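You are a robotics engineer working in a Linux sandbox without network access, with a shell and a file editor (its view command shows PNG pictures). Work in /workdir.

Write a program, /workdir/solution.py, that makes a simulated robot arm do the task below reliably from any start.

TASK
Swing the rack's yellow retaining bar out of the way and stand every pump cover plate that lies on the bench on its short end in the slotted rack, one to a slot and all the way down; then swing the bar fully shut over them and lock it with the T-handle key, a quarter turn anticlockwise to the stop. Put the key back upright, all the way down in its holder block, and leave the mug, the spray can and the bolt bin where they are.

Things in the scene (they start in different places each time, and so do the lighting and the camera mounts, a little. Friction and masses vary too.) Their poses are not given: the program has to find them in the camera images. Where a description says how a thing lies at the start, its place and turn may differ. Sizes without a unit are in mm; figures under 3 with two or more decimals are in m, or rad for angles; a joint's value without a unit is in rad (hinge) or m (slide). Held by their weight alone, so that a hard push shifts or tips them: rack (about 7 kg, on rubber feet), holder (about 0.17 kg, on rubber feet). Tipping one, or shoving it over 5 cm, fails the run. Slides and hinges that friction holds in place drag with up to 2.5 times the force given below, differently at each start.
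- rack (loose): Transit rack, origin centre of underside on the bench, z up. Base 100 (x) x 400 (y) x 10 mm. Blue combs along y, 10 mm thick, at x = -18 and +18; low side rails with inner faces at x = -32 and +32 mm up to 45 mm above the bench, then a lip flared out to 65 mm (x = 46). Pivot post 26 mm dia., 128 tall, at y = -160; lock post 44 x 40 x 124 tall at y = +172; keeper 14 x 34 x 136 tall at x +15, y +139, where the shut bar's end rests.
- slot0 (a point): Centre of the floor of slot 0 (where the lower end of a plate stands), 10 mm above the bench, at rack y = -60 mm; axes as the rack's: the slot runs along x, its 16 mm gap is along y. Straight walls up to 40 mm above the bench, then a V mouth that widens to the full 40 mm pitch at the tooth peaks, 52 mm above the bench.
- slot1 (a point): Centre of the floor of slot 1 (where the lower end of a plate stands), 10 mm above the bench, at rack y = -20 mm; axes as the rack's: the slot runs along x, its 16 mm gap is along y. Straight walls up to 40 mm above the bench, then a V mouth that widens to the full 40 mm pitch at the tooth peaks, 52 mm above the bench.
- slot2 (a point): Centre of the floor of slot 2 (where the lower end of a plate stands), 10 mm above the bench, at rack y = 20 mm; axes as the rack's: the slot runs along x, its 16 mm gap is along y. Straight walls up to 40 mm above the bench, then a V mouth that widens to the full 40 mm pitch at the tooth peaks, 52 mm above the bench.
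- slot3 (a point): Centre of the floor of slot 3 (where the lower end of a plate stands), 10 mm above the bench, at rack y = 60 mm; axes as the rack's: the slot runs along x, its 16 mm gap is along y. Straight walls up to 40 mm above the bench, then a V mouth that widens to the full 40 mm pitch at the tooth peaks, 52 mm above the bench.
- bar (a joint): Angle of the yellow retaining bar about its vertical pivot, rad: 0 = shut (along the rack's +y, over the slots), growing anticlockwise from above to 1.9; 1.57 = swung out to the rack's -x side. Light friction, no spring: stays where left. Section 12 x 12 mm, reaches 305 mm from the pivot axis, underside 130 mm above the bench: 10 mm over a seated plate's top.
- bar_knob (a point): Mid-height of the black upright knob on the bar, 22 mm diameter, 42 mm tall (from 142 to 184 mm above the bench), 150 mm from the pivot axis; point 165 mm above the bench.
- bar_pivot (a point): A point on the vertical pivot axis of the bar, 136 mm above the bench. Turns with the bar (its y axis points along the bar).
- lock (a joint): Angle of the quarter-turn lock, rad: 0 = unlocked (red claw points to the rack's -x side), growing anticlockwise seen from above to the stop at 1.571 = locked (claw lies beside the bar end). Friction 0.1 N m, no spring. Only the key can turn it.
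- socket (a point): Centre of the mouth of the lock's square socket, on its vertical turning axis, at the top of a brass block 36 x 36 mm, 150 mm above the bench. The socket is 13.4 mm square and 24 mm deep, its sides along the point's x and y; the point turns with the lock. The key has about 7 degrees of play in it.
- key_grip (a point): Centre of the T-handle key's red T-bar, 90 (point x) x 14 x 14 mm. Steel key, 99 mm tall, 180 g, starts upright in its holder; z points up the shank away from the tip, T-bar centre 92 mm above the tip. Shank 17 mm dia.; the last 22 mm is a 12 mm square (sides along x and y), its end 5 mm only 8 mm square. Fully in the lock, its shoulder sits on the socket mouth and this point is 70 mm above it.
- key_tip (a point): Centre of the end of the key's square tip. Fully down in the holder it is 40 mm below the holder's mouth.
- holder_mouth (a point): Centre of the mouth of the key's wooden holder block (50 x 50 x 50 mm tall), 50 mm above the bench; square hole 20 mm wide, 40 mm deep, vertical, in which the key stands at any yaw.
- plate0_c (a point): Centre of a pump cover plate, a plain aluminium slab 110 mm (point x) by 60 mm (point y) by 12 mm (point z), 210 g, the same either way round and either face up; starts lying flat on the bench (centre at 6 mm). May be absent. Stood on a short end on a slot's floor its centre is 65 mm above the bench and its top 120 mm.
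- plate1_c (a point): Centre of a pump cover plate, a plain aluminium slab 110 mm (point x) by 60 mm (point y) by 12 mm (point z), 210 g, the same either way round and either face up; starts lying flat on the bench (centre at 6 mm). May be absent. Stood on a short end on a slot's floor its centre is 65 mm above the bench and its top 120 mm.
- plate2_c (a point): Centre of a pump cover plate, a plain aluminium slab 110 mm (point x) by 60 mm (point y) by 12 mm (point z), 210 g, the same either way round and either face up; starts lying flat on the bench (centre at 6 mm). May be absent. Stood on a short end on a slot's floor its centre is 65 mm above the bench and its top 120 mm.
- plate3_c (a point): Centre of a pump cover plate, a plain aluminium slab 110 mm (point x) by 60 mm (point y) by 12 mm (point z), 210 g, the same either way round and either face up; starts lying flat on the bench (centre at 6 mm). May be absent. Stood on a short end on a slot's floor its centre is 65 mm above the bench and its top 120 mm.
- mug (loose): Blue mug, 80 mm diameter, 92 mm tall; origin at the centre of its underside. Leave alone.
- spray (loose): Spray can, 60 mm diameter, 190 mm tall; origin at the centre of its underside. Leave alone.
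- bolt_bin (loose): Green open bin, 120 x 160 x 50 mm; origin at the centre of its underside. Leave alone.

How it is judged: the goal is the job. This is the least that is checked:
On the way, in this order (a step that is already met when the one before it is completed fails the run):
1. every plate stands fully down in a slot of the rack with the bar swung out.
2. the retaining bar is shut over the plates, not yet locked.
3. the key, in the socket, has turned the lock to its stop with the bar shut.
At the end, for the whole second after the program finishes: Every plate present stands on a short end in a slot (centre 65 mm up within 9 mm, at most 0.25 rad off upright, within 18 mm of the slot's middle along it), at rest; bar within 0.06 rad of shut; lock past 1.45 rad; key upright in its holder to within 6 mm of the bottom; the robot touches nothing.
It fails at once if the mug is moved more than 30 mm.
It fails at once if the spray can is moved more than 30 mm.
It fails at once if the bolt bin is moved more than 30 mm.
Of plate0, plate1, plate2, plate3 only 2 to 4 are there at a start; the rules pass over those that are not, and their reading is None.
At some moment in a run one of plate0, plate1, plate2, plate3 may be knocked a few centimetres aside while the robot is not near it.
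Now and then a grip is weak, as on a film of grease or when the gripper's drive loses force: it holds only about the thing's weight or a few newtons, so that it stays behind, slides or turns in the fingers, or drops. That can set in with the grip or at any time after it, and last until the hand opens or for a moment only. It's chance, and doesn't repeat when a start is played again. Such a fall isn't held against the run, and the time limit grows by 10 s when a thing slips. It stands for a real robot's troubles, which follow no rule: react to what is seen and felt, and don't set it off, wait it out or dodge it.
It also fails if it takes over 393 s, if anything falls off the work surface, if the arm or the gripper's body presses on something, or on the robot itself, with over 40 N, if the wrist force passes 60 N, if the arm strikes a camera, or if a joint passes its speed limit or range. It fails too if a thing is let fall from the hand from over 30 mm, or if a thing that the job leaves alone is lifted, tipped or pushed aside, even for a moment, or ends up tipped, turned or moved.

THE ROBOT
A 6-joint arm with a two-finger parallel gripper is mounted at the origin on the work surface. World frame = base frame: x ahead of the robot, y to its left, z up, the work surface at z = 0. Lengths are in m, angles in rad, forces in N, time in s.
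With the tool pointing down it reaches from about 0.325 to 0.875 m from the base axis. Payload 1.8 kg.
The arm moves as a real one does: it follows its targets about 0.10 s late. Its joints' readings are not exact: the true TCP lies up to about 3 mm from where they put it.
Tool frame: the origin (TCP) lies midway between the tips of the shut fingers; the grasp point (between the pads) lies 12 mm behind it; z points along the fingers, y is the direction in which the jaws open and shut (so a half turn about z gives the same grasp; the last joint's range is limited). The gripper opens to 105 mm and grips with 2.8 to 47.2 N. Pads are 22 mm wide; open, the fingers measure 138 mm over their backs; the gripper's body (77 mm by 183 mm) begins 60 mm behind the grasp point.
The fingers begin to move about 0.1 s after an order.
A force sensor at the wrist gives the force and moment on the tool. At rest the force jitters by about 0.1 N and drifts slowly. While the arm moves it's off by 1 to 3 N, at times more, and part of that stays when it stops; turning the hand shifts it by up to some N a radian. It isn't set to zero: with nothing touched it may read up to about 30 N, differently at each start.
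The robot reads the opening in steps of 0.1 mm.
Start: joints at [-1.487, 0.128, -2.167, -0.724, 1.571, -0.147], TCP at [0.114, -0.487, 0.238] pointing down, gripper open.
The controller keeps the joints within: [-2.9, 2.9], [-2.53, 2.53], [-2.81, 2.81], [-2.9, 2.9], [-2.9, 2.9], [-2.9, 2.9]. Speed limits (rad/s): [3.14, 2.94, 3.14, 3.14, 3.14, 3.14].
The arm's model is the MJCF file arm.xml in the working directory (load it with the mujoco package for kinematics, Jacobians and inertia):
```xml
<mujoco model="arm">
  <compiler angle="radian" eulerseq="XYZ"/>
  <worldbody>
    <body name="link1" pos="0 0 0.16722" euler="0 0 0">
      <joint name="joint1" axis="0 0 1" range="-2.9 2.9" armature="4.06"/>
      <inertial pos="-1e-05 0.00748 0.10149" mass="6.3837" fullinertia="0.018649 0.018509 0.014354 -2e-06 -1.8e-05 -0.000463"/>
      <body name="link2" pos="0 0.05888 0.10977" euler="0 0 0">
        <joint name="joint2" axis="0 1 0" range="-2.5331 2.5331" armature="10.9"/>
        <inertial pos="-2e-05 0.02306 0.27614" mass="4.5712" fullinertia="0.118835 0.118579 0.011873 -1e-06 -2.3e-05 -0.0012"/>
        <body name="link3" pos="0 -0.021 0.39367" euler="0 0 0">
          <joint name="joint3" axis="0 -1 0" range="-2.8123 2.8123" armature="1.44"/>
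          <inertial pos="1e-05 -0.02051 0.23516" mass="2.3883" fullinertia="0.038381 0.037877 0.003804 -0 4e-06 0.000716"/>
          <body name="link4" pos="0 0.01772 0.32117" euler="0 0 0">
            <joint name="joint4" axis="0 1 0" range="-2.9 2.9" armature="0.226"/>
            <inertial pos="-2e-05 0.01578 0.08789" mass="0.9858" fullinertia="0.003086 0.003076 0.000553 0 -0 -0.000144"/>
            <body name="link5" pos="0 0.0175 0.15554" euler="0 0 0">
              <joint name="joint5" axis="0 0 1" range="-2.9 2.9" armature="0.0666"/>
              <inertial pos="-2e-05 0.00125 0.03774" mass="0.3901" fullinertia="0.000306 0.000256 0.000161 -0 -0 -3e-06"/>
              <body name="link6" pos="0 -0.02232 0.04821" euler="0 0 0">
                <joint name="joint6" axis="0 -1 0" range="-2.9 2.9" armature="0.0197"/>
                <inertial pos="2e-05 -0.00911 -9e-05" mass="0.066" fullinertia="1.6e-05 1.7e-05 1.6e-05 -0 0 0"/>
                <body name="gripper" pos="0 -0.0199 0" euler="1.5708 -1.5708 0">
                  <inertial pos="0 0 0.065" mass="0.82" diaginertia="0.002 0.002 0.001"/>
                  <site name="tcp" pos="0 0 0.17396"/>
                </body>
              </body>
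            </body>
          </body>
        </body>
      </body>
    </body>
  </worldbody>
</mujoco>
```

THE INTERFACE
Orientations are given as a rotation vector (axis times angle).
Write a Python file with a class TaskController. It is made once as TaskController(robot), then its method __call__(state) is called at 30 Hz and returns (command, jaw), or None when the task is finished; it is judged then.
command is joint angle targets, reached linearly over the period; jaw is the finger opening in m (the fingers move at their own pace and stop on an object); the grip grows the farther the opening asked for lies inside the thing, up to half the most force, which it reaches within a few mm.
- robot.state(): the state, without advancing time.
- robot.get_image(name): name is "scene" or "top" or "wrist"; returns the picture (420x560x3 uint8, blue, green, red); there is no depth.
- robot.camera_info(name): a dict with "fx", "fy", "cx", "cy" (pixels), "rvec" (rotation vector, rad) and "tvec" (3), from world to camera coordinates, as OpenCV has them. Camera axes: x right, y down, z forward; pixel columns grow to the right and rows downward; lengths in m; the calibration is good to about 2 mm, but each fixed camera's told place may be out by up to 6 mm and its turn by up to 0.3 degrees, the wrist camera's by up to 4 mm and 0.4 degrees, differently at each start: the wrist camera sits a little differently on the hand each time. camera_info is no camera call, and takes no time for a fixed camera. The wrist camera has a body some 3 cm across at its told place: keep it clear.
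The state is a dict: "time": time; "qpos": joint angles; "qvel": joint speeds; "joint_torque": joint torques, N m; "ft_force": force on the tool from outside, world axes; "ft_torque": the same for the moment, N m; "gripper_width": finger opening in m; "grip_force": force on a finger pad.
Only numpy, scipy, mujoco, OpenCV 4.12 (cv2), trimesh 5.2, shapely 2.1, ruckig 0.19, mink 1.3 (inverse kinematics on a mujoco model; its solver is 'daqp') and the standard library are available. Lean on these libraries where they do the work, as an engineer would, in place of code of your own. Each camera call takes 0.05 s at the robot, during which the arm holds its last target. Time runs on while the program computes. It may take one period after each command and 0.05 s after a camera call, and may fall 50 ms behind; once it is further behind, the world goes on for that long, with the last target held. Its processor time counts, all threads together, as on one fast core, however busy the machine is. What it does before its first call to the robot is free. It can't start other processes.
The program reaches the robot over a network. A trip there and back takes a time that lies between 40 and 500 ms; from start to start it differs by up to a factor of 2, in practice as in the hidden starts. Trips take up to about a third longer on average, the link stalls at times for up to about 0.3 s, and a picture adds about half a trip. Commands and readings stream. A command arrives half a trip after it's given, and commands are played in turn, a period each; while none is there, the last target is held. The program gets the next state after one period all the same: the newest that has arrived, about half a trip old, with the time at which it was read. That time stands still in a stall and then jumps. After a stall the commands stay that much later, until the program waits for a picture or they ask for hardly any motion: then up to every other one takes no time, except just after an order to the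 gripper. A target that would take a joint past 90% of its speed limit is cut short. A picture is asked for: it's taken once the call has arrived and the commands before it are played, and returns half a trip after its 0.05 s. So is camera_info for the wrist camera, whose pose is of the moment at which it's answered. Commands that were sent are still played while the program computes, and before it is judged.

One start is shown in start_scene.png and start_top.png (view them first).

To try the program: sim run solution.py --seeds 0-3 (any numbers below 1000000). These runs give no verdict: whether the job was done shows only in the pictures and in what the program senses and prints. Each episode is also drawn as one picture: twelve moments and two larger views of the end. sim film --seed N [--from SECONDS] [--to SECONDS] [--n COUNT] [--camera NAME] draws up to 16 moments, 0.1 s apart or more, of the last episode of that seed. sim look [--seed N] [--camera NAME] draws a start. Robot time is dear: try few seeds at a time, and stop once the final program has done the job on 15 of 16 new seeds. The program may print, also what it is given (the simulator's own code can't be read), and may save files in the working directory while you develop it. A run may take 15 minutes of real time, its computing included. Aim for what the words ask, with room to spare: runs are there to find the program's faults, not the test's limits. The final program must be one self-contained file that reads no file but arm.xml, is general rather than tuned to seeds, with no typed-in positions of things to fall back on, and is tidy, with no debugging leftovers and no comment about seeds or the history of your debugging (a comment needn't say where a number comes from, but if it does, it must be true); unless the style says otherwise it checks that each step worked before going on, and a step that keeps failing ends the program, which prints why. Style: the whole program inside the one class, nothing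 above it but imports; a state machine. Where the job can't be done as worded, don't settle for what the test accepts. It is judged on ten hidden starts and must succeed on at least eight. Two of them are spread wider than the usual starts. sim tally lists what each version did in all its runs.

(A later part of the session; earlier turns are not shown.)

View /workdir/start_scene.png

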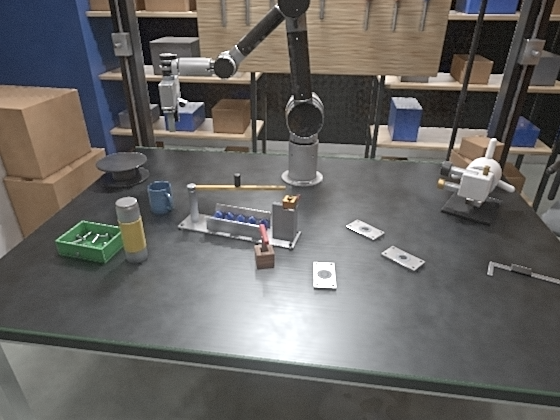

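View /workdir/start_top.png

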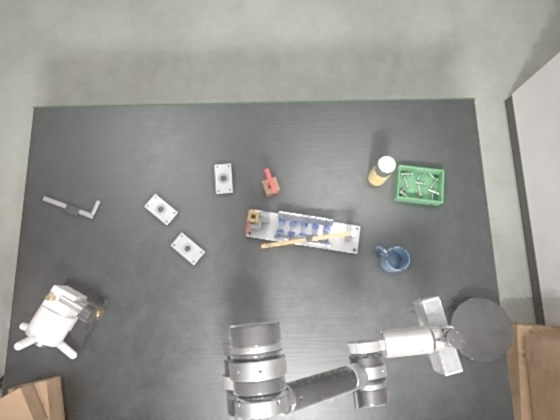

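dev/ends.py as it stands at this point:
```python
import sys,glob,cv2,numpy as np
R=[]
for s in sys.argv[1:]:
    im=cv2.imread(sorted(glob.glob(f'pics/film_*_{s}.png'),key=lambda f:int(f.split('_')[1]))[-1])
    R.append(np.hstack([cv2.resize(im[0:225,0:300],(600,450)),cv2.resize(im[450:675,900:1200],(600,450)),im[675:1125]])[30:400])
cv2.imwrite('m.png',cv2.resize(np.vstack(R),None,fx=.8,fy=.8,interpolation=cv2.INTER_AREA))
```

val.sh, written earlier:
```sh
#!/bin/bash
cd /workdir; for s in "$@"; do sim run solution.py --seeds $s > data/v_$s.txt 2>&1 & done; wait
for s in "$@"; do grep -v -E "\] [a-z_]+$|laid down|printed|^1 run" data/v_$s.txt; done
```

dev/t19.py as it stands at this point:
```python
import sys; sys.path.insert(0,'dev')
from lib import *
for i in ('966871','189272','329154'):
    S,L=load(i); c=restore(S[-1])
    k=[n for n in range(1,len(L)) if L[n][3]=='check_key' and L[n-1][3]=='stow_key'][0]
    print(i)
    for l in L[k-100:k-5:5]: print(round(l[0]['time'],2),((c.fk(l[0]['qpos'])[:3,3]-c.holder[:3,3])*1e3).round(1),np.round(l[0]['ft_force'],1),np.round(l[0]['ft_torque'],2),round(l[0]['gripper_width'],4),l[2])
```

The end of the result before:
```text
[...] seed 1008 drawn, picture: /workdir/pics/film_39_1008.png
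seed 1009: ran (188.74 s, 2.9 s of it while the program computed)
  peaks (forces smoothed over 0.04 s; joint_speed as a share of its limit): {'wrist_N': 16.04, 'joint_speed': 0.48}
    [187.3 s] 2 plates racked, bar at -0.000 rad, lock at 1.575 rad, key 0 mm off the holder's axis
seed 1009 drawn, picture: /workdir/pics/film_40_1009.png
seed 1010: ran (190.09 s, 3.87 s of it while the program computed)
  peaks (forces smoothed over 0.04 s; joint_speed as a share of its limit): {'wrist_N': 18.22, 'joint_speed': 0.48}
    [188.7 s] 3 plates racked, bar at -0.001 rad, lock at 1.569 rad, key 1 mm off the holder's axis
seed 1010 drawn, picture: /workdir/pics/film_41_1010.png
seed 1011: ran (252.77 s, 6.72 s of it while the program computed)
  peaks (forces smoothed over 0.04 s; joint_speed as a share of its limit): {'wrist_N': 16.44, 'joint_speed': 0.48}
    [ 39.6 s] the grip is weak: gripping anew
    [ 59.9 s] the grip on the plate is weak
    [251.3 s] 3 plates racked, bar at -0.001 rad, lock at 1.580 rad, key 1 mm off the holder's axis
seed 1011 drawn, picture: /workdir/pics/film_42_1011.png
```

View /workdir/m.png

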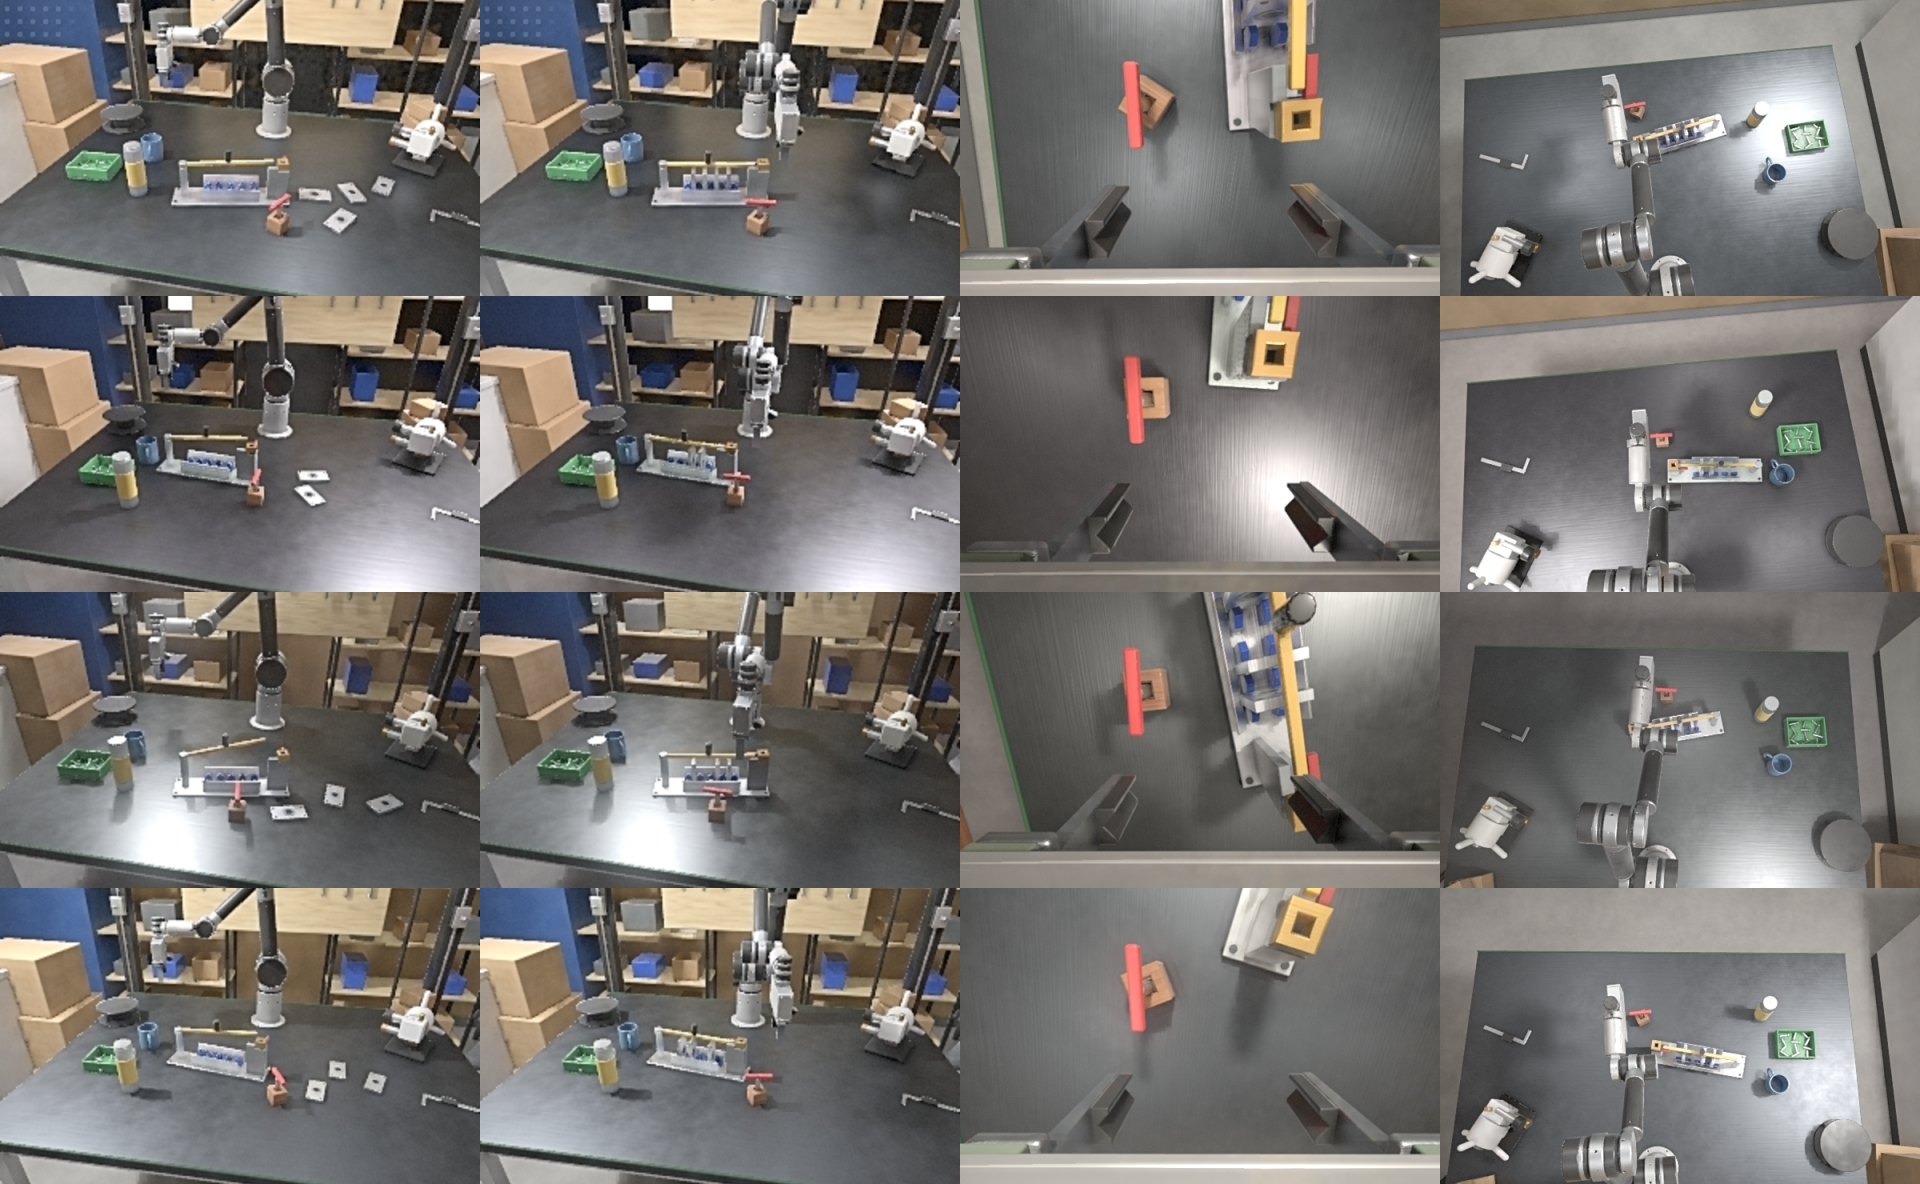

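```bash
cd /workdir && dev/val.sh 1012 1013 1014 1015; python3 dev/ends.py 1012 1013 1014 1015
```

View /workdir/m.png

```text
seed 1012: ran (248.37 s, 4.35 s of it while the program computed)
  peaks (forces smoothed over 0.04 s; joint_speed as a share of its limit): {'wrist_N': 11.42, 'joint_speed': 0.48}
    [103.1 s] the plate left the fingers
    [246.9 s] 3 plates racked, bar at -0.001 rad, lock at 1.583 rad, key 1 mm off the holder's axis
seed 1012 drawn, picture: /workdir/pics/film_43_1012.png
seed 1013: ran (217.73 s, 5.23 s of it while the program computed)
  peaks (forces smoothed over 0.04 s; joint_speed as a share of its limit): {'wrist_N': 17.11, 'joint_speed': 0.5}
    [ 38.1 s] the grip is weak: gripping anew
    [110.2 s] the grip is weak: gripping anew
    [171.2 s] the grip is weak: gripping anew
    [216.3 s] 3 plates racked, bar at -0.000 rad, lock at 1.574 rad, key 1 mm off the holder's axis
seed 1013 drawn, picture: /workdir/pics/film_46_1013.png
seed 1014: ran (251.59 s, 4.5 s of it while the program computed)
  peaks (forces smoothed over 0.04 s; joint_speed as a share of its limit): {'wrist_N': 18.1, 'joint_speed': 0.48}
    [222.4 s] the key leans
    [250.2 s] 3 plates racked, bar at -0.001 rad, lock at 1.583 rad, key 1 mm off the holder's axis
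seed 1014 drawn, picture: /workdir/pics/film_45_1014.png
seed 1015: ran (224.17 s, 4.78 s of it while the program computed)
  peaks (forces smoothed over 0.04 s; joint_speed as a share of its limit): {'wrist_N': 11.41, 'joint_speed': 0.48}
    [ 71.1 s] the plate left the fingers
    [222.8 s] 3 plates racked, bar at -0.000 rad, lock at 1.576 rad, key 1 mm off the holder's axis
seed 1015 drawn, picture: /workdir/pics/film_44_1015.png
```

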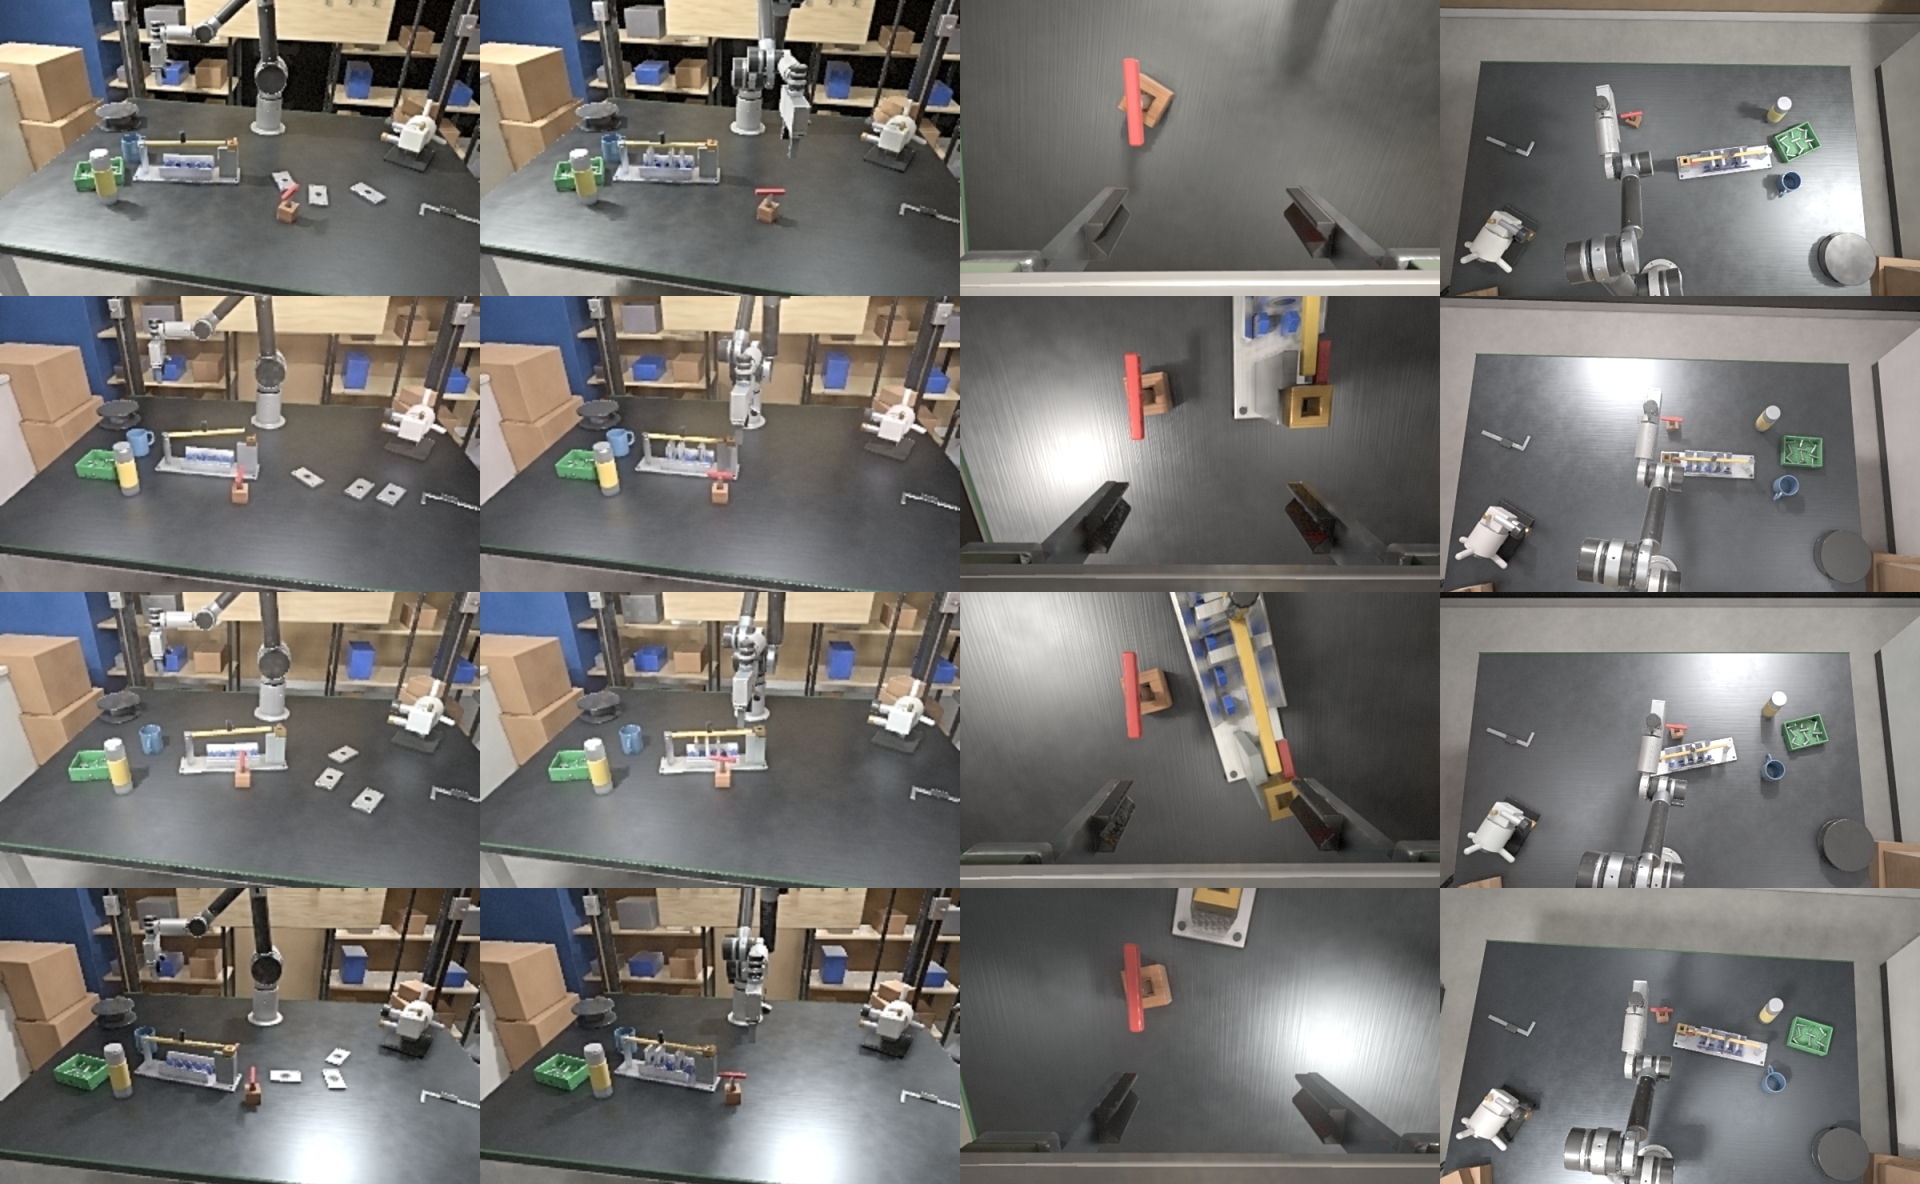

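```bash
cd /workdir && dev/val.sh 1016 1017 1018 1019; python3 dev/ends.py 1016 1017 1018 1019
```

View /workdir/m.png

```text
seed 1016: ran (211.62 s, 3.68 s of it while the program computed)
  peaks (forces smoothed over 0.04 s; joint_speed as a share of its limit): {'wrist_N': 14.56, 'joint_speed': 0.51}
    [152.8 s] the key left the fingers
    [210.1 s] 2 plates racked, bar at -0.001 rad, lock at 1.574 rad, key 5 mm off the holder's axis
seed 1016 drawn, picture: /workdir/pics/film_49_1016.png
seed 1017: ran (293.92 s, 5.27 s of it while the program computed)
  peaks (forces smoothed over 0.04 s; joint_speed as a share of its limit): {'wrist_N': 12.12, 'joint_speed': 0.48}
    [ 37.8 s] the grip is weak: gripping anew
    [148.4 s] the grip on the plate is weak
    [249.3 s] the key leans
    [292.5 s] 3 plates racked, bar at -0.001 rad, lock at 1.573 rad, key 2 mm off the holder's axis
seed 1017 drawn, picture: /workdir/pics/film_47_1017.png
seed 1018: ran (180.06 s, 3.56 s of it while the program computed)
  peaks (forces smoothed over 0.04 s; joint_speed as a share of its limit): {'wrist_N': 12.29, 'joint_speed': 0.5}
    [178.6 s] 2 plates racked, bar at -0.000 rad, lock at 1.560 rad, key 3 mm off the holder's axis
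seed 1018 drawn, picture: /workdir/pics/film_50_1018.png
seed 1019: ran (253.6 s, 5.43 s of it while the program computed)
  peaks (forces smoothed over 0.04 s; joint_speed as a share of its limit): {'wrist_N': 15.36, 'joint_speed': 0.48}
    [108.1 s] the grip on the plate is weak
    [218.5 s] the key leans
    [252.2 s] 2 plates racked, bar at -0.000 rad, lock at 1.572 rad, key 10 mm off the holder's axis
seed 1019 drawn, picture: /workdir/pics/film_48_1019.png
```

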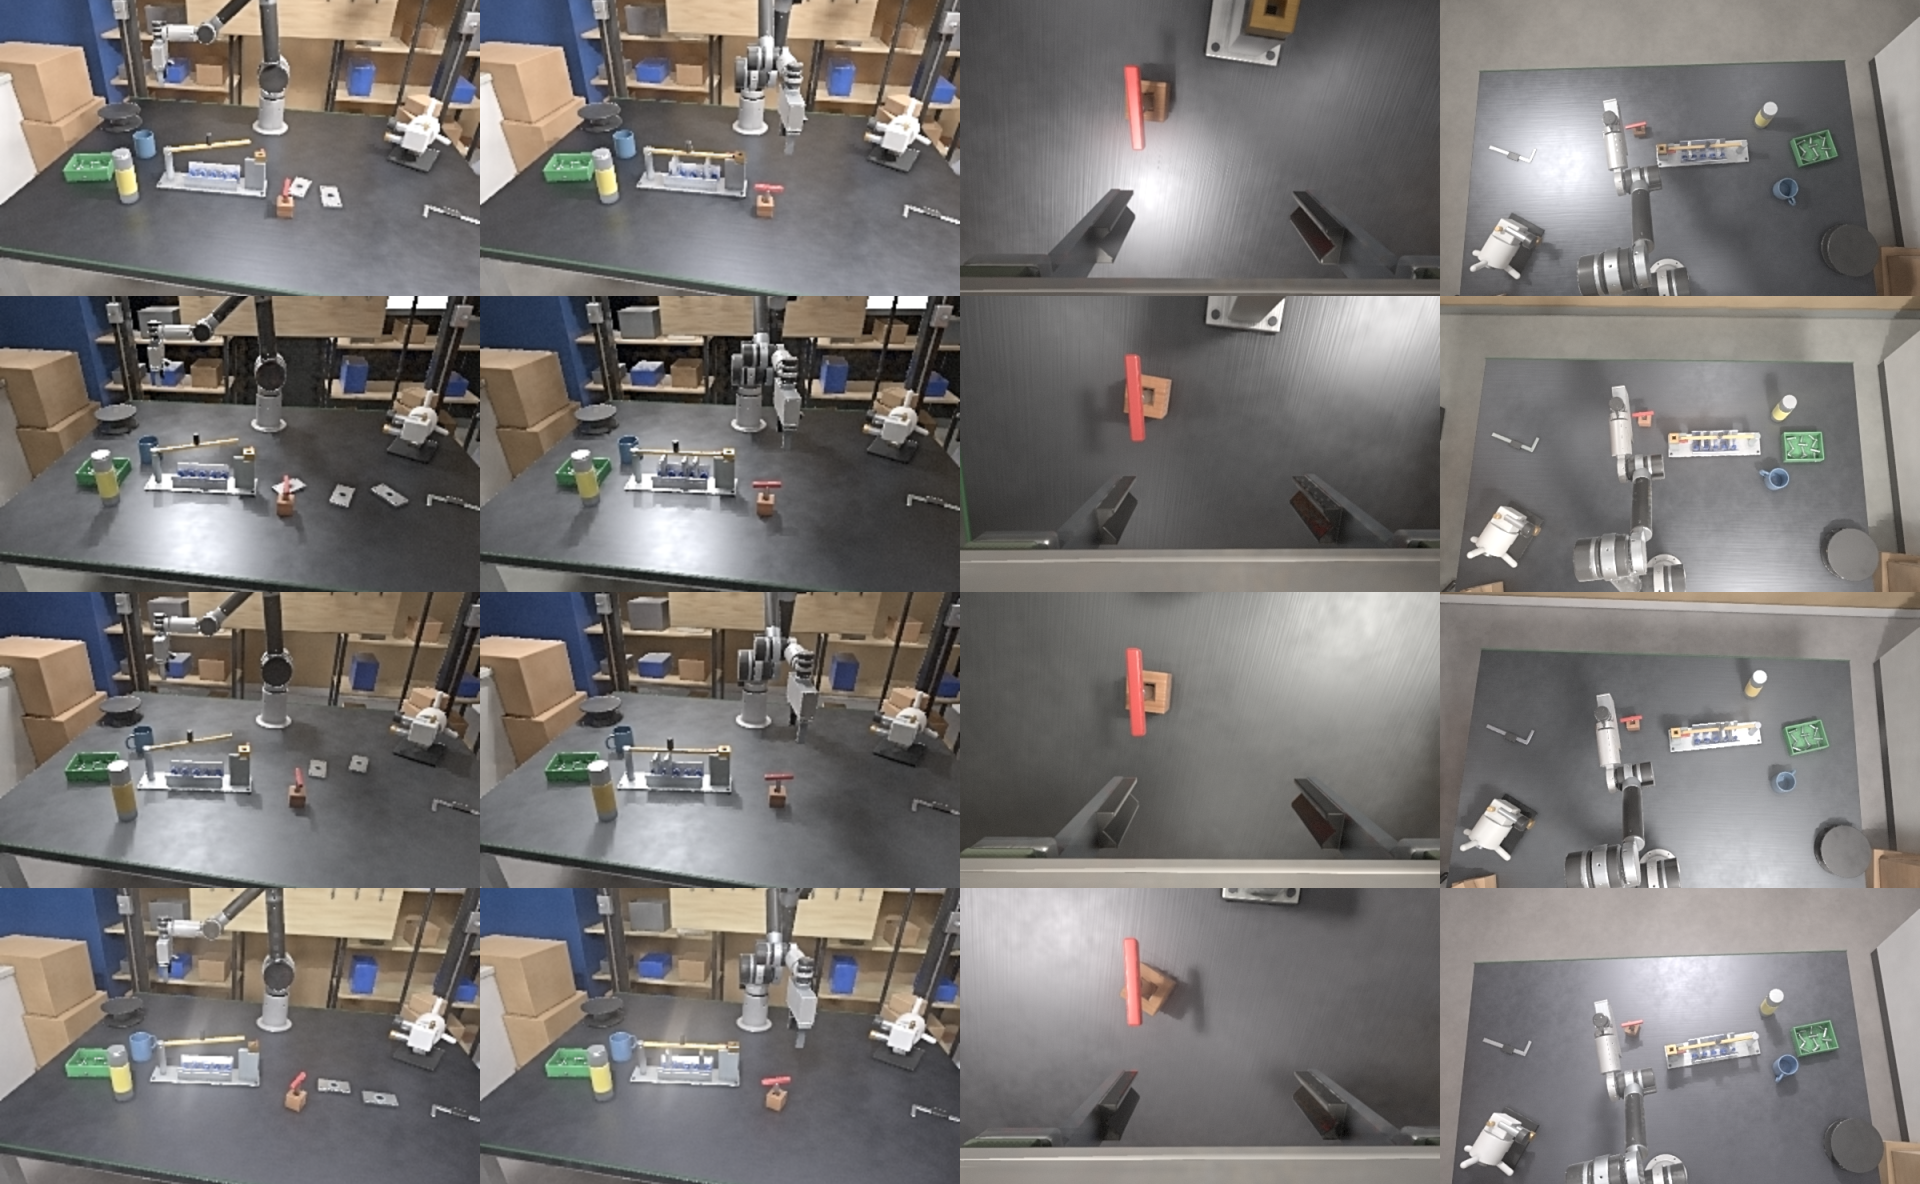

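```bash
cd /workdir && tail -14 data/v_1019.txt | head -10; cat >> dev/key_tail.py <<'EOF'
    def measure_holder(s,shots):
        h=s.holder; super().measure_holder(shots); s.say(f'holder {s.holder[:2,3].round(4)} {s.heading(s.holder):.2f} moved {((s.holder-h)[:2,3]*1e3).round(1)}')
EOF
cat solution.py dev/tail.py dev/key_tail.py > dev/keyprobe.py; (sim run dev/keyprobe.py --seeds 1019 > /tmp/k1 & sim run dev/keyprobe.py --seeds 1017 > /tmp/k2; wait); cat /tmp/k1 /tmp/k2
```

```text
    [150.2 s] shut_bar
    [164.7 s] pick_key
    [176.3 s] insert_key
    [185.2 s] turn_key
    [197.3 s] stow_key
    [213.2 s] check_key
    [218.5 s] the key leans
    [218.5 s] pick_key
    [230.1 s] stow_key
    [244.7 s] check_key
seed 1019: ran (120.49 s, 1.4 s of it while the program computed)
  peaks (forces smoothed over 0.04 s; joint_speed as a share of its limit): {'wrist_N': 15.6, 'joint_speed': 0.47}
  printed:
    id 974287
    [  1.2 s] calibrate
    [ 17.7 s] holder [0.6038 0.1245] 1.18 moved [-0.2 -0.1]
    [ 17.7 s] scan_glare
    [ 17.7 s] open_bar
    [ 18.2 s] shut_bar
    [ 31.7 s] pick_key
    [ 35.4 s] key [0.6045 0.1233 0.102 ] pitch 0.000 off [ 0.7 -1.2]
    [ 40.3 s] held [ 0.1  0.  -5.5] -0.001 seen [-0.4  0.  -6.3] -0.003
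    [ 43.3 s] insert_key
    [ 46.7 s] held [ 0.1  0.  -5.5] -0.001 seen [-0.4  0.  -6.3] -0.003
    [ 52.1 s] short [-0.  -0.  -0.1] F [ 5.8  3.2 -0.2] M [ 0.   -0.03  0.03]
    [ 52.1 s] turn_key
    [ 64.1 s] stow_key
    [ 67.3 s] held [ 0.1  0.  -5.5] -0.001 seen [-0.4  0.  -6.3] -0.003
    [ 67.3 s] holder [0.6036 0.1245] 1.17 moved [-0.2  0. ]
    [ 69.2 s] held [ 0.1  0.  -5.5] -0.001 seen [-0.4  0.  -6.3] -0.003
    [ 77.4 s] short [0.1 0.3 0. ] F [4.3 2.2 1.9] M [-0.1   0.13 -0.02]
    [ 79.8 s] check_key
    [ 85.2 s] key [0.6074 0.1159 0.102 ] pitch -0.123 off [ 3.8 -8.6]
    [ 85.2 s] the key leans
    [ 85.2 s] pick_key
    [ 88.8 s] key [0.6076 0.1168 0.106 ] pitch -0.069 off [ 4.  -7.7]
    [ 93.7 s] held [-0.2  0.  -5.6] -0.069 seen [-1.   0.  -4.6] -0.071
    [ 96.9 s] stow_key
    [ 98.8 s] held [-0.2  0.  -5.6] -0.069 seen [-1.   0.  -4.6] -0.071
    [ 98.8 s] holder [0.6037 0.1241] 1.17 moved [ 0.2 -0.4]
    [100.8 s] held [-0.2  0.  -5.6] -0.069 seen [-1.   0.  -4.6] -0.071
    [108.9 s] short [2.4 0.1 3.7] F [ 2.5  2.3 17. ] M [-0.18  0.74 -0.06]
    [111.4 s] check_key
    [118.9 s] key [0.6066 0.1153 0.102 ] pitch 0.097 off [ 2.9 -8.8]
    [118.9 s] 0 plates racked, bar at -0.000 rad, lock at 1.583 rad, key 9 mm off the holder's axis
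    [118.9 s] done
    id 974287 trip 0.31
seed 1019 drawn, picture: /workdir/pics/film_52_1019.png
1 run
seed 1017: ran (83.47 s, 1.79 s of it while the program computed)
  peaks (forces smoothed over 0.04 s; joint_speed as a share of its limit): {'wrist_N': 10.58, 'joint_speed': 0.48}
  printed:
    id 974261
    [  1.0 s] calibrate
    [ 16.8 s] holder [0.6559 0.1011] -0.03 moved [0.2 0.1]
    [ 16.8 s] scan_glare
    [ 16.8 s] open_bar
    [ 17.4 s] shut_bar
    [ 30.3 s] pick_key
    [ 34.1 s] key [0.6557 0.0999 0.102 ] pitch -0.000 off [-0.2 -1.2]
    [ 38.5 s] held [-0.1  0.  -5.3] -0.000 seen [-0.5 -0.  -5.5] -0.005
    [ 41.3 s] insert_key
    [ 45.3 s] held [-0.1  0.  -5.3] -0.000 seen [-0.5 -0.  -5.5] -0.005
    [ 50.1 s] short [ 0.   0.1 -0.1] F [-3.4 -3.4 -1.7] M [ 0.05 -0.07 -0.03]
    [ 50.1 s] turn_key
    [ 61.4 s] stow_key
    [ 65.1 s] held [-0.1  0.  -5.3] -0.000 seen [-0.5 -0.  -5.5] -0.005
    [ 65.1 s] holder [0.6545 0.1   ] -0.02 moved [-1.4 -1.1]
    [ 66.9 s] held [-0.1  0.  -5.3] -0.000 seen [-0.5 -0.  -5.5] -0.005
    [ 74.3 s] short [ 0.1 -0.1 -0. ] F [-3.9 -3.2  0.1] M [ 0.04  0.11 -0.03]
    [ 76.7 s] check_key
    [ 82.0 s] key [0.6539 0.0983 0.102 ] pitch 0.000 off [-0.6 -1.7]
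    [ 82.0 s] 0 plates racked, bar at -0.000 rad, lock at 1.578 rad, key 2 mm off the holder's axis
    [ 82.0 s] done
    id 974261 trip 0.25
seed 1017 drawn, picture: /workdir/pics/film_51_1017.png
1 run
```

```bash
cd /workdir && sed -i "s/for i in (.*):/for i in sys.argv[1:]:/; s/L\[k-100:k-5:5\]/L[k-170:k-5:4]/" dev/t19.py && python3 dev/t19.py 974287; sim film --seed 1019 --from 77.2 --to 79.5 --n 16 --camera wrist
```

View /workdir/pics/part_7_1019.png

```text
974287
73.89 [ -0.2   0.4 119.9] [5.  2.1 0.1] [-0.1   0.03 -0.02] 0.0139 0.006
74.02 [ -0.2   0.4 119.1] [4.8 2.4 0.3] [-0.09  0.03 -0.01] 0.0139 0.006
74.13 [ -0.2   0.4 118.3] [4.7 1.9 0.4] [-0.12  0.03 -0.04] 0.0139 0.006
74.27 [ -0.2   0.4 117.4] [5.1 2.1 0.4] [-0.1   0.03 -0.03] 0.0139 0.006
74.42 [ -0.2   0.4 116.3] [4.7 2.4 0.3] [-0.1   0.02 -0.02] 0.0139 0.006
74.57 [ -0.2   0.4 115.3] [4.9 2.2 0.4] [-0.08  0.03 -0.03] 0.0139 0.006
74.69 [ -0.2   0.4 114.5] [5.  2.3 0.6] [-0.09  0.01 -0.02] 0.0139 0.006
74.83 [ -0.2   0.4 113.5] [4.7 2.1 0.4] [-0.1   0.02 -0.04] 0.0139 0.006
74.97 [ -0.2   0.4 112.6] [5.2 2.1 0.2] [-0.12  0.03 -0.04] 0.0139 0.006
75.1 [ -0.2   0.4 111.7] [5.1 2.1 0.4] [-0.1   0.02 -0.03] 0.0139 0.006
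75.22 [ -0.2   0.4 110.8] [4.9 2.1 0.4] [-0.11  0.03 -0.02] 0.0139 0.006
75.37 [ -0.2   0.4 109.8] [4.8 2.1 0.3] [-0.11  0.02 -0.02] 0.0139 0.006
75.49 [ -0.2   0.4 109. ] [4.8 2.1 0.1] [-0.1   0.03 -0.02] 0.0139 0.006
75.63 [ -0.2   0.4 108. ] [4.8 2.2 0.2] [-0.1   0.02 -0.04] 0.0139 0.006
75.73 [ -0.2   0.4 107.3] [5.1 2.1 0.1] [-0.11  0.03 -0.03] 0.0139 0.006
75.84 [ -0.2   0.4 106.6] [4.8 2.2 0. ] [-0.1   0.02 -0.03] 0.0139 0.006
76.03 [ -0.2   0.4 105.3] [4.9 2.2 0.3] [-0.11  0.02 -0.01] 0.0139 0.006
76.16 [ -0.2   0.4 104.4] [5.1 2.2 0.3] [-0.1   0.03 -0.03] 0.0139 0.006
76.28 [ -0.2   0.4 103.5] [4.9 2.2 0.4] [-0.09  0.03 -0.03] 0.0139 0.006
76.43 [ -0.2   0.4 102.5] [4.8 2.2 0.3] [-0.11  0.02 -0.03] 0.0139 0.006
76.56 [ -0.2   0.4 101.7] [4.8 2.1 0.2] [-0.12  0.04 -0.04] 0.0139 0.006
76.7 [ -0.2   0.4 100.7] [ 4.6  2.2 -0. ] [-0.11  0.03 -0.03] 0.0139 0.006
76.81 [-0.2  0.4 99.9] [4.9 2.1 0.1] [-0.11  0.03 -0.03] 0.0139 0.006
76.93 [-0.2  0.4 99.1] [4.9 1.9 0.2] [-0.17  0.03 -0.02] 0.0139 0.006
77.1 [-0.2  0.5 98. ] [4.5 1.9 0. ] [-0.1   0.01 -0.03] 0.0139 0.006
77.51 [-0.1  0.5 96.6] [4.4 2.2 2. ] [-0.12  0.14 -0.03] 0.0139 0.016
77.66 [-0.1  0.5 96.6] [4.4 2.2 2. ] [-0.12  0.15 -0.02] 0.0139 0.016
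77.78 [-0.1  0.5 96.6] [4.4 2.2 1.9] [-0.11  0.14 -0.03] 0.0139 0.016
77.94 [-0.   0.5 96.6] [5.2 2.9 1.8] [ 0.07 -0.04 -0.02] 0.0158 0.016
78.02 [-0.   0.5 96.6] [5.2 2.9 1.7] [ 0.06 -0.04 -0.03] 0.016 0.016
78.21 [-0.   0.5 96.6] [5.2 3.1 1.8] [ 0.06 -0.04 -0.01] 0.016 0.016
78.34 [-0.   0.6 96.6] [5.4 3.2 1.5] [ 0.09 -0.07 -0.02] 0.016 0.04
78.47 [-0.   0.5 96.6] [5.2 2.9 1.8] [ 0.07 -0.08 -0.02] 0.016 0.04
78.6 [-0.   0.5 96.6] [5.2 3.1 1.8] [ 0.07 -0.07 -0.03] 0.016 0.04
78.68 [-0.   0.5 96.6] [5.3 2.9 1.7] [ 0.07 -0.06 -0.04] 0.016 0.04
78.83 [-0.   0.5 96.6] [5.1 3.  1.7] [ 0.07 -0.05 -0.03] 0.0265 0.04
78.96 [-0.   0.5 96.6] [5.2 3.1 1.7] [ 0.06 -0.06 -0.04] 0.0391 0.04
79.13 [-0.   0.5 96.6] [5.2 3.  1.8] [ 0.07 -0.06 -0.02] 0.04 0.04
79.28 [-0.   0.6 96.6] [5.2 3.  1.6] [ 0.06 -0.05 -0.03] 0.04 0.04
79.41 [-0.5  0.5 96.6] [5.6 3.1 1.6] [ 0.06 -0.07 -0.04] 0.04 0.04
79.53 [ -4.    0.2 102.7] [5.2 2.9 0.4] [ 0.07 -0.05 -0.03] 0.04 0.04
79.65 [ -6.    0.  123.1] [5.8 3.4 1.3] [ 0.04 -0.04 -0.04] 0.04 0.04
picture: /workdir/pics/part_7_1019.png
```

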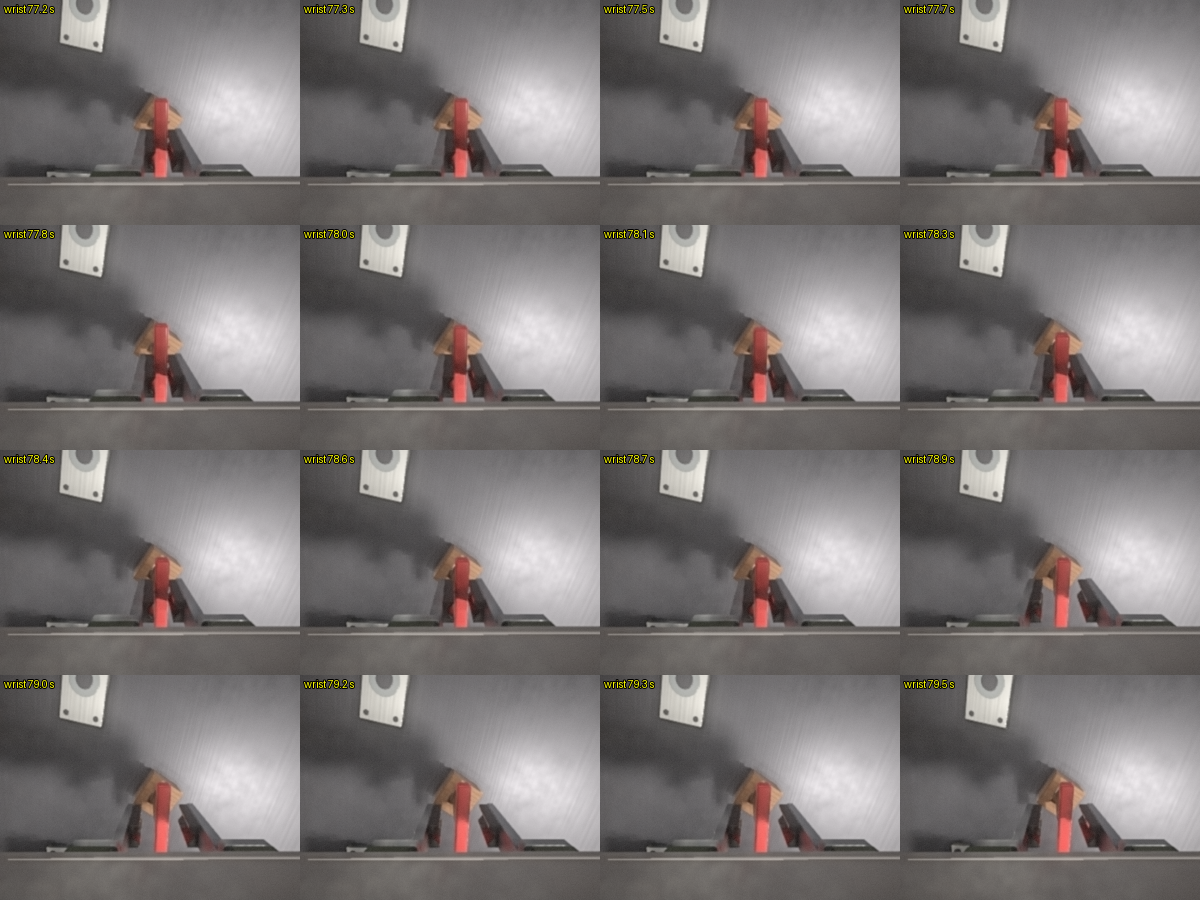

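Call bash:
```json
{"restart": true}
```

```bash
cd /workdir && md5sum solution.py && python3 -c "
import ast; t=ast.parse(open('solution.py').read()); print({type(n).__name__ for n in t.body[:-1]}, t.body[-1].name)"; grep -n -i -E "seed|debug|todo|open\(|print\(|self\.say" solution.py; timeout 480 dev/val.sh 1020 1021 1022 1023; timeout 20 python3 dev/ends.py 1020 1021 1022 1023; timeout 20 sim tally | tail -4
```

```text
9f2d287452f3ed00d3fd935c747c234c  solution.py
{'ImportFrom', 'Import'} TaskController
121:                self.say(self.phase)
125:                self.say(f"giving up in {self.phase}: {reason}")
130:        print(f"[{self.state['time']:5.1f} s] {text}")
137:        self.say(reason)
568:        self.say(f"{len(self.seated)} plates racked, bar at {self.bar:.3f} rad, lock at {self.lock:.3f} rad, "
721:                swept = (self.footprint(plate, self.PLATE.half) | self.footprint(goal, self.PLATE.half)).convex_hull
743:            if (not self.footprint(place, self.kind.half).intersects(taken) and self.room(place[None, :3, 3])[0] > .08
822:    def footprint(self, T, half):
828:        return shapely.union_all([self.footprint(*thing) for thing in things])
1018:                self.say("the grip is weak: gripping anew")
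seed 1020: ran (264.12 s, 5.1 s of it while the program computed)
  peaks (forces smoothed over 0.04 s; joint_speed as a share of its limit): {'wrist_N': 14.62, 'joint_speed': 0.48}
    [262.7 s] 4 plates racked, bar at -0.002 rad, lock at 1.580 rad, key 1 mm off the holder's axis
seed 1020 drawn, picture: /workdir/pics/film_53_1020.png
seed 1021: ran (396.66 s, 5.85 s of it while the program computed)
  peaks (forces smoothed over 0.04 s; joint_speed as a share of its limit): {'wrist_N': 14.65, 'joint_speed': 0.48}
    [ 41.1 s] no firm grip on the plate
    [ 44.2 s] the plate is not quite where it was seen
    [163.0 s] the plate left the fingers
    [264.4 s] the key is not standing where it was
    [306.2 s] the key is not standing where it was
    [343.3 s] the key is not standing where it was
    [355.5 s] the key is nowhere within reach
    [395.2 s] giving up in check_key: the key is not standing where it was, 4 times
seed 1021 drawn, picture: /workdir/pics/film_54_1021.png
seed 1022: ran (225.05 s, 3.88 s of it while the program computed)
  peaks (forces smoothed over 0.04 s; joint_speed as a share of its limit): {'wrist_N': 12.67, 'joint_speed': 0.69}
    [223.6 s] 3 plates racked, bar at -0.001 rad, lock at 1.580 rad, key 2 mm off the holder's axis
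seed 1022 drawn, picture: /workdir/pics/film_56_1022.png
seed 1023: ran (256.63 s, 4.61 s of it while the program computed)
  peaks (forces smoothed over 0.04 s; joint_speed as a share of its limit): {'wrist_N': 16.73, 'joint_speed': 0.48}
    [255.2 s] 4 plates racked, bar at -0.002 rad, lock at 1.580 rad, key 1 mm off the holder's axis
seed 1023 drawn, picture: /workdir/pics/film_55_1023.png
version 23, solution.py: 4 runs, on seeds 1004-1007; peak wrist force 19 N, highest fall 4 mm, largest shift of a thing to be left alone 0 mm
version 24, dev/keyprobe.py: 1 runs, on seeds 1004; peak wrist force 15 N, highest fall 0 mm, largest shift of a thing to be left alone 0 mm
version 25, solution.py as it stands: 16 runs, on seeds 1008-1023; peak wrist force 18 N, highest fall 5 mm, largest shift of a thing to be left alone 0 mm
version 26, dev/keyprobe.py: 2 runs, on seeds 1017,1019; peak wrist force 16 N, highest fall 0 mm, largest shift of a thing to be left alone 0 mm
```

View /workdir/m.png

```bash
cd /workdir && grep "s\]" data/v_1021.txt | tail -24 | tr -d '[]' | awk '{printf "%s %s | ", $1, $3}'; md5sum solution.py
```

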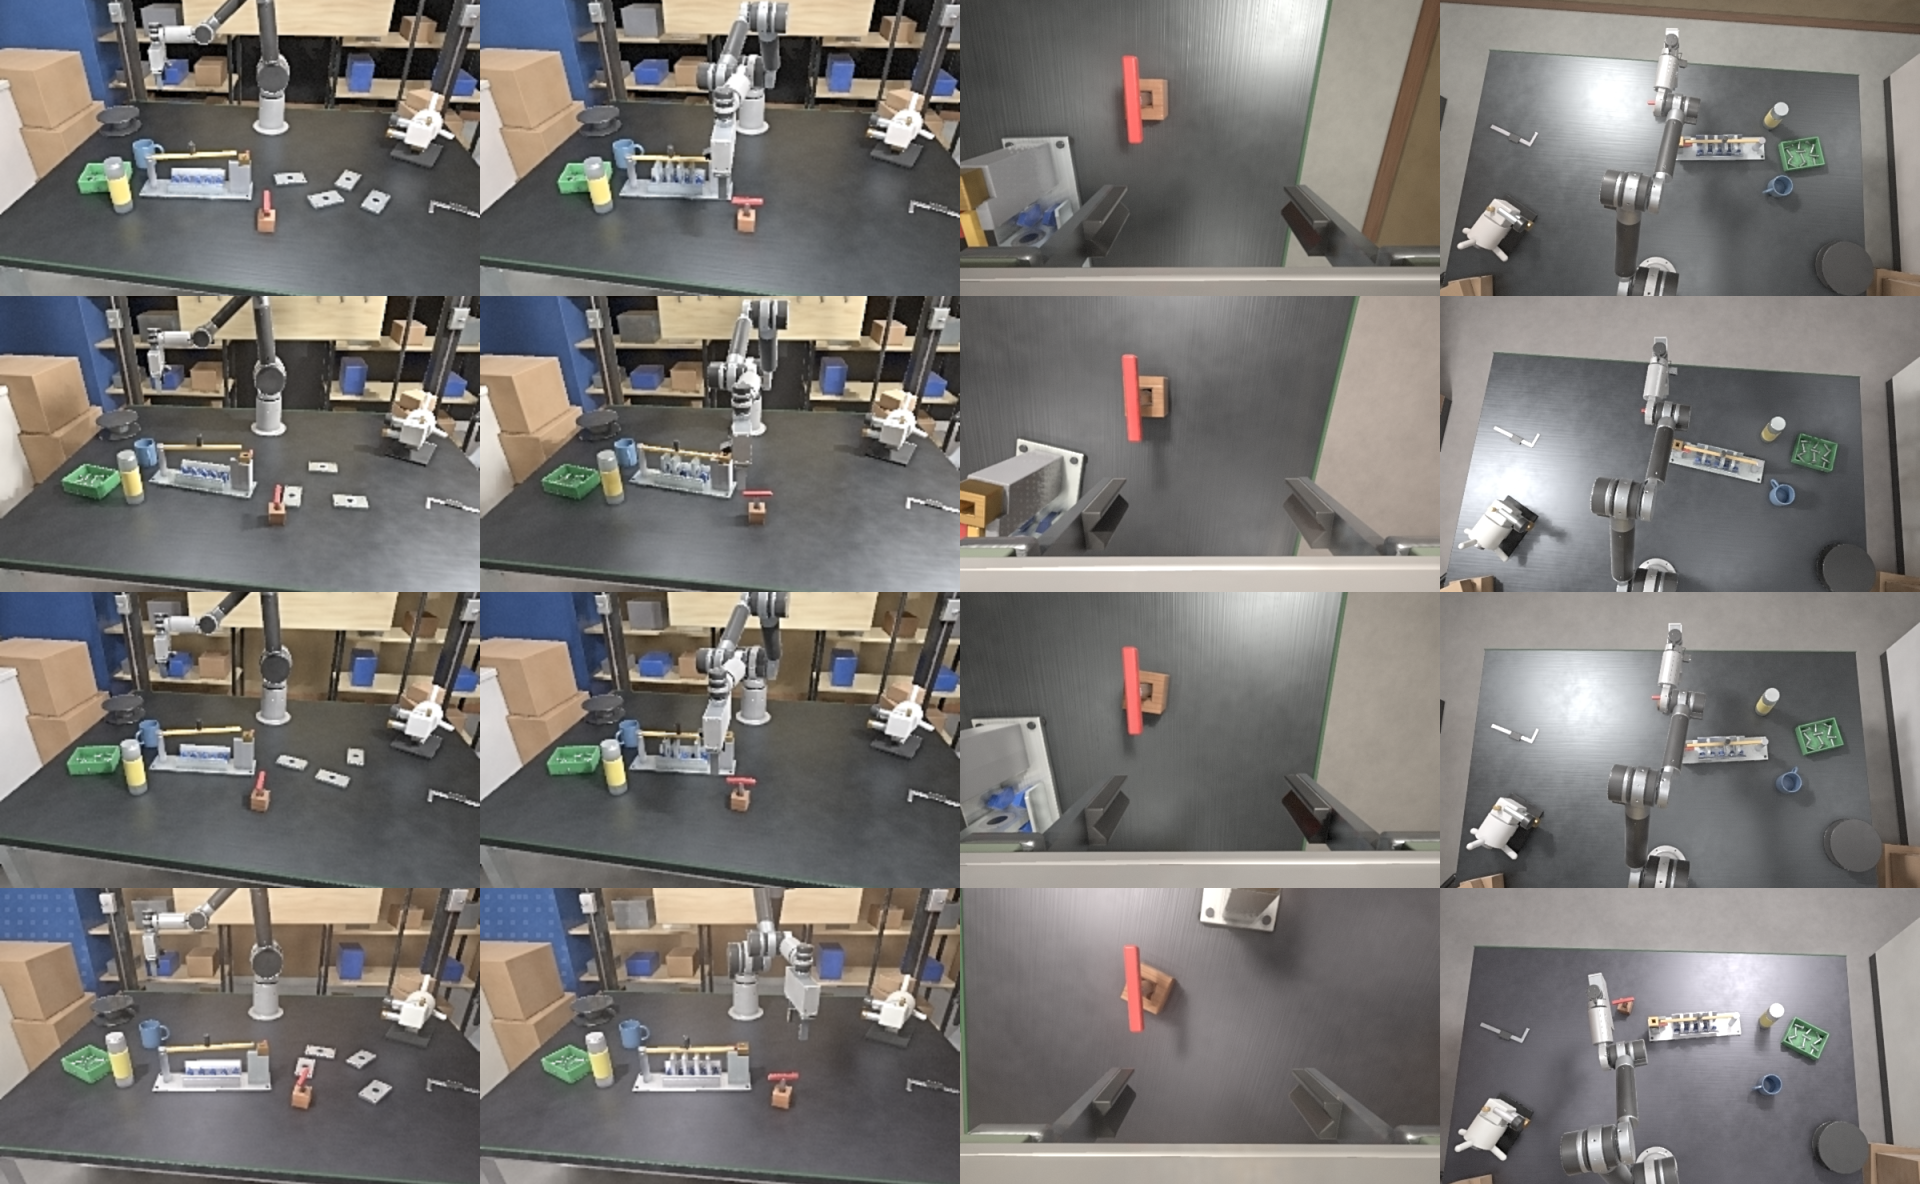

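```text
196.5 shut_bar | 210.4 pick_key | 222.0 insert_key | 231.2 turn_key | 242.7 stow_key | 258.5 check_key | 264.4 the | 264.4 find_key | 271.0 pick_key | 284.9 stow_key | 299.0 check_key | 306.2 the | 306.2 find_key | 312.9 pick_key | 324.0 stow_key | 338.1 check_key | 343.3 the | 343.3 find_key | 355.5 the | 355.5 find_key | 363.0 pick_key | 376.0 stow_key | 389.9 check_key | 395.2 giving | 9f2d287452f3ed00d3fd935c747c234c  solution.py
```

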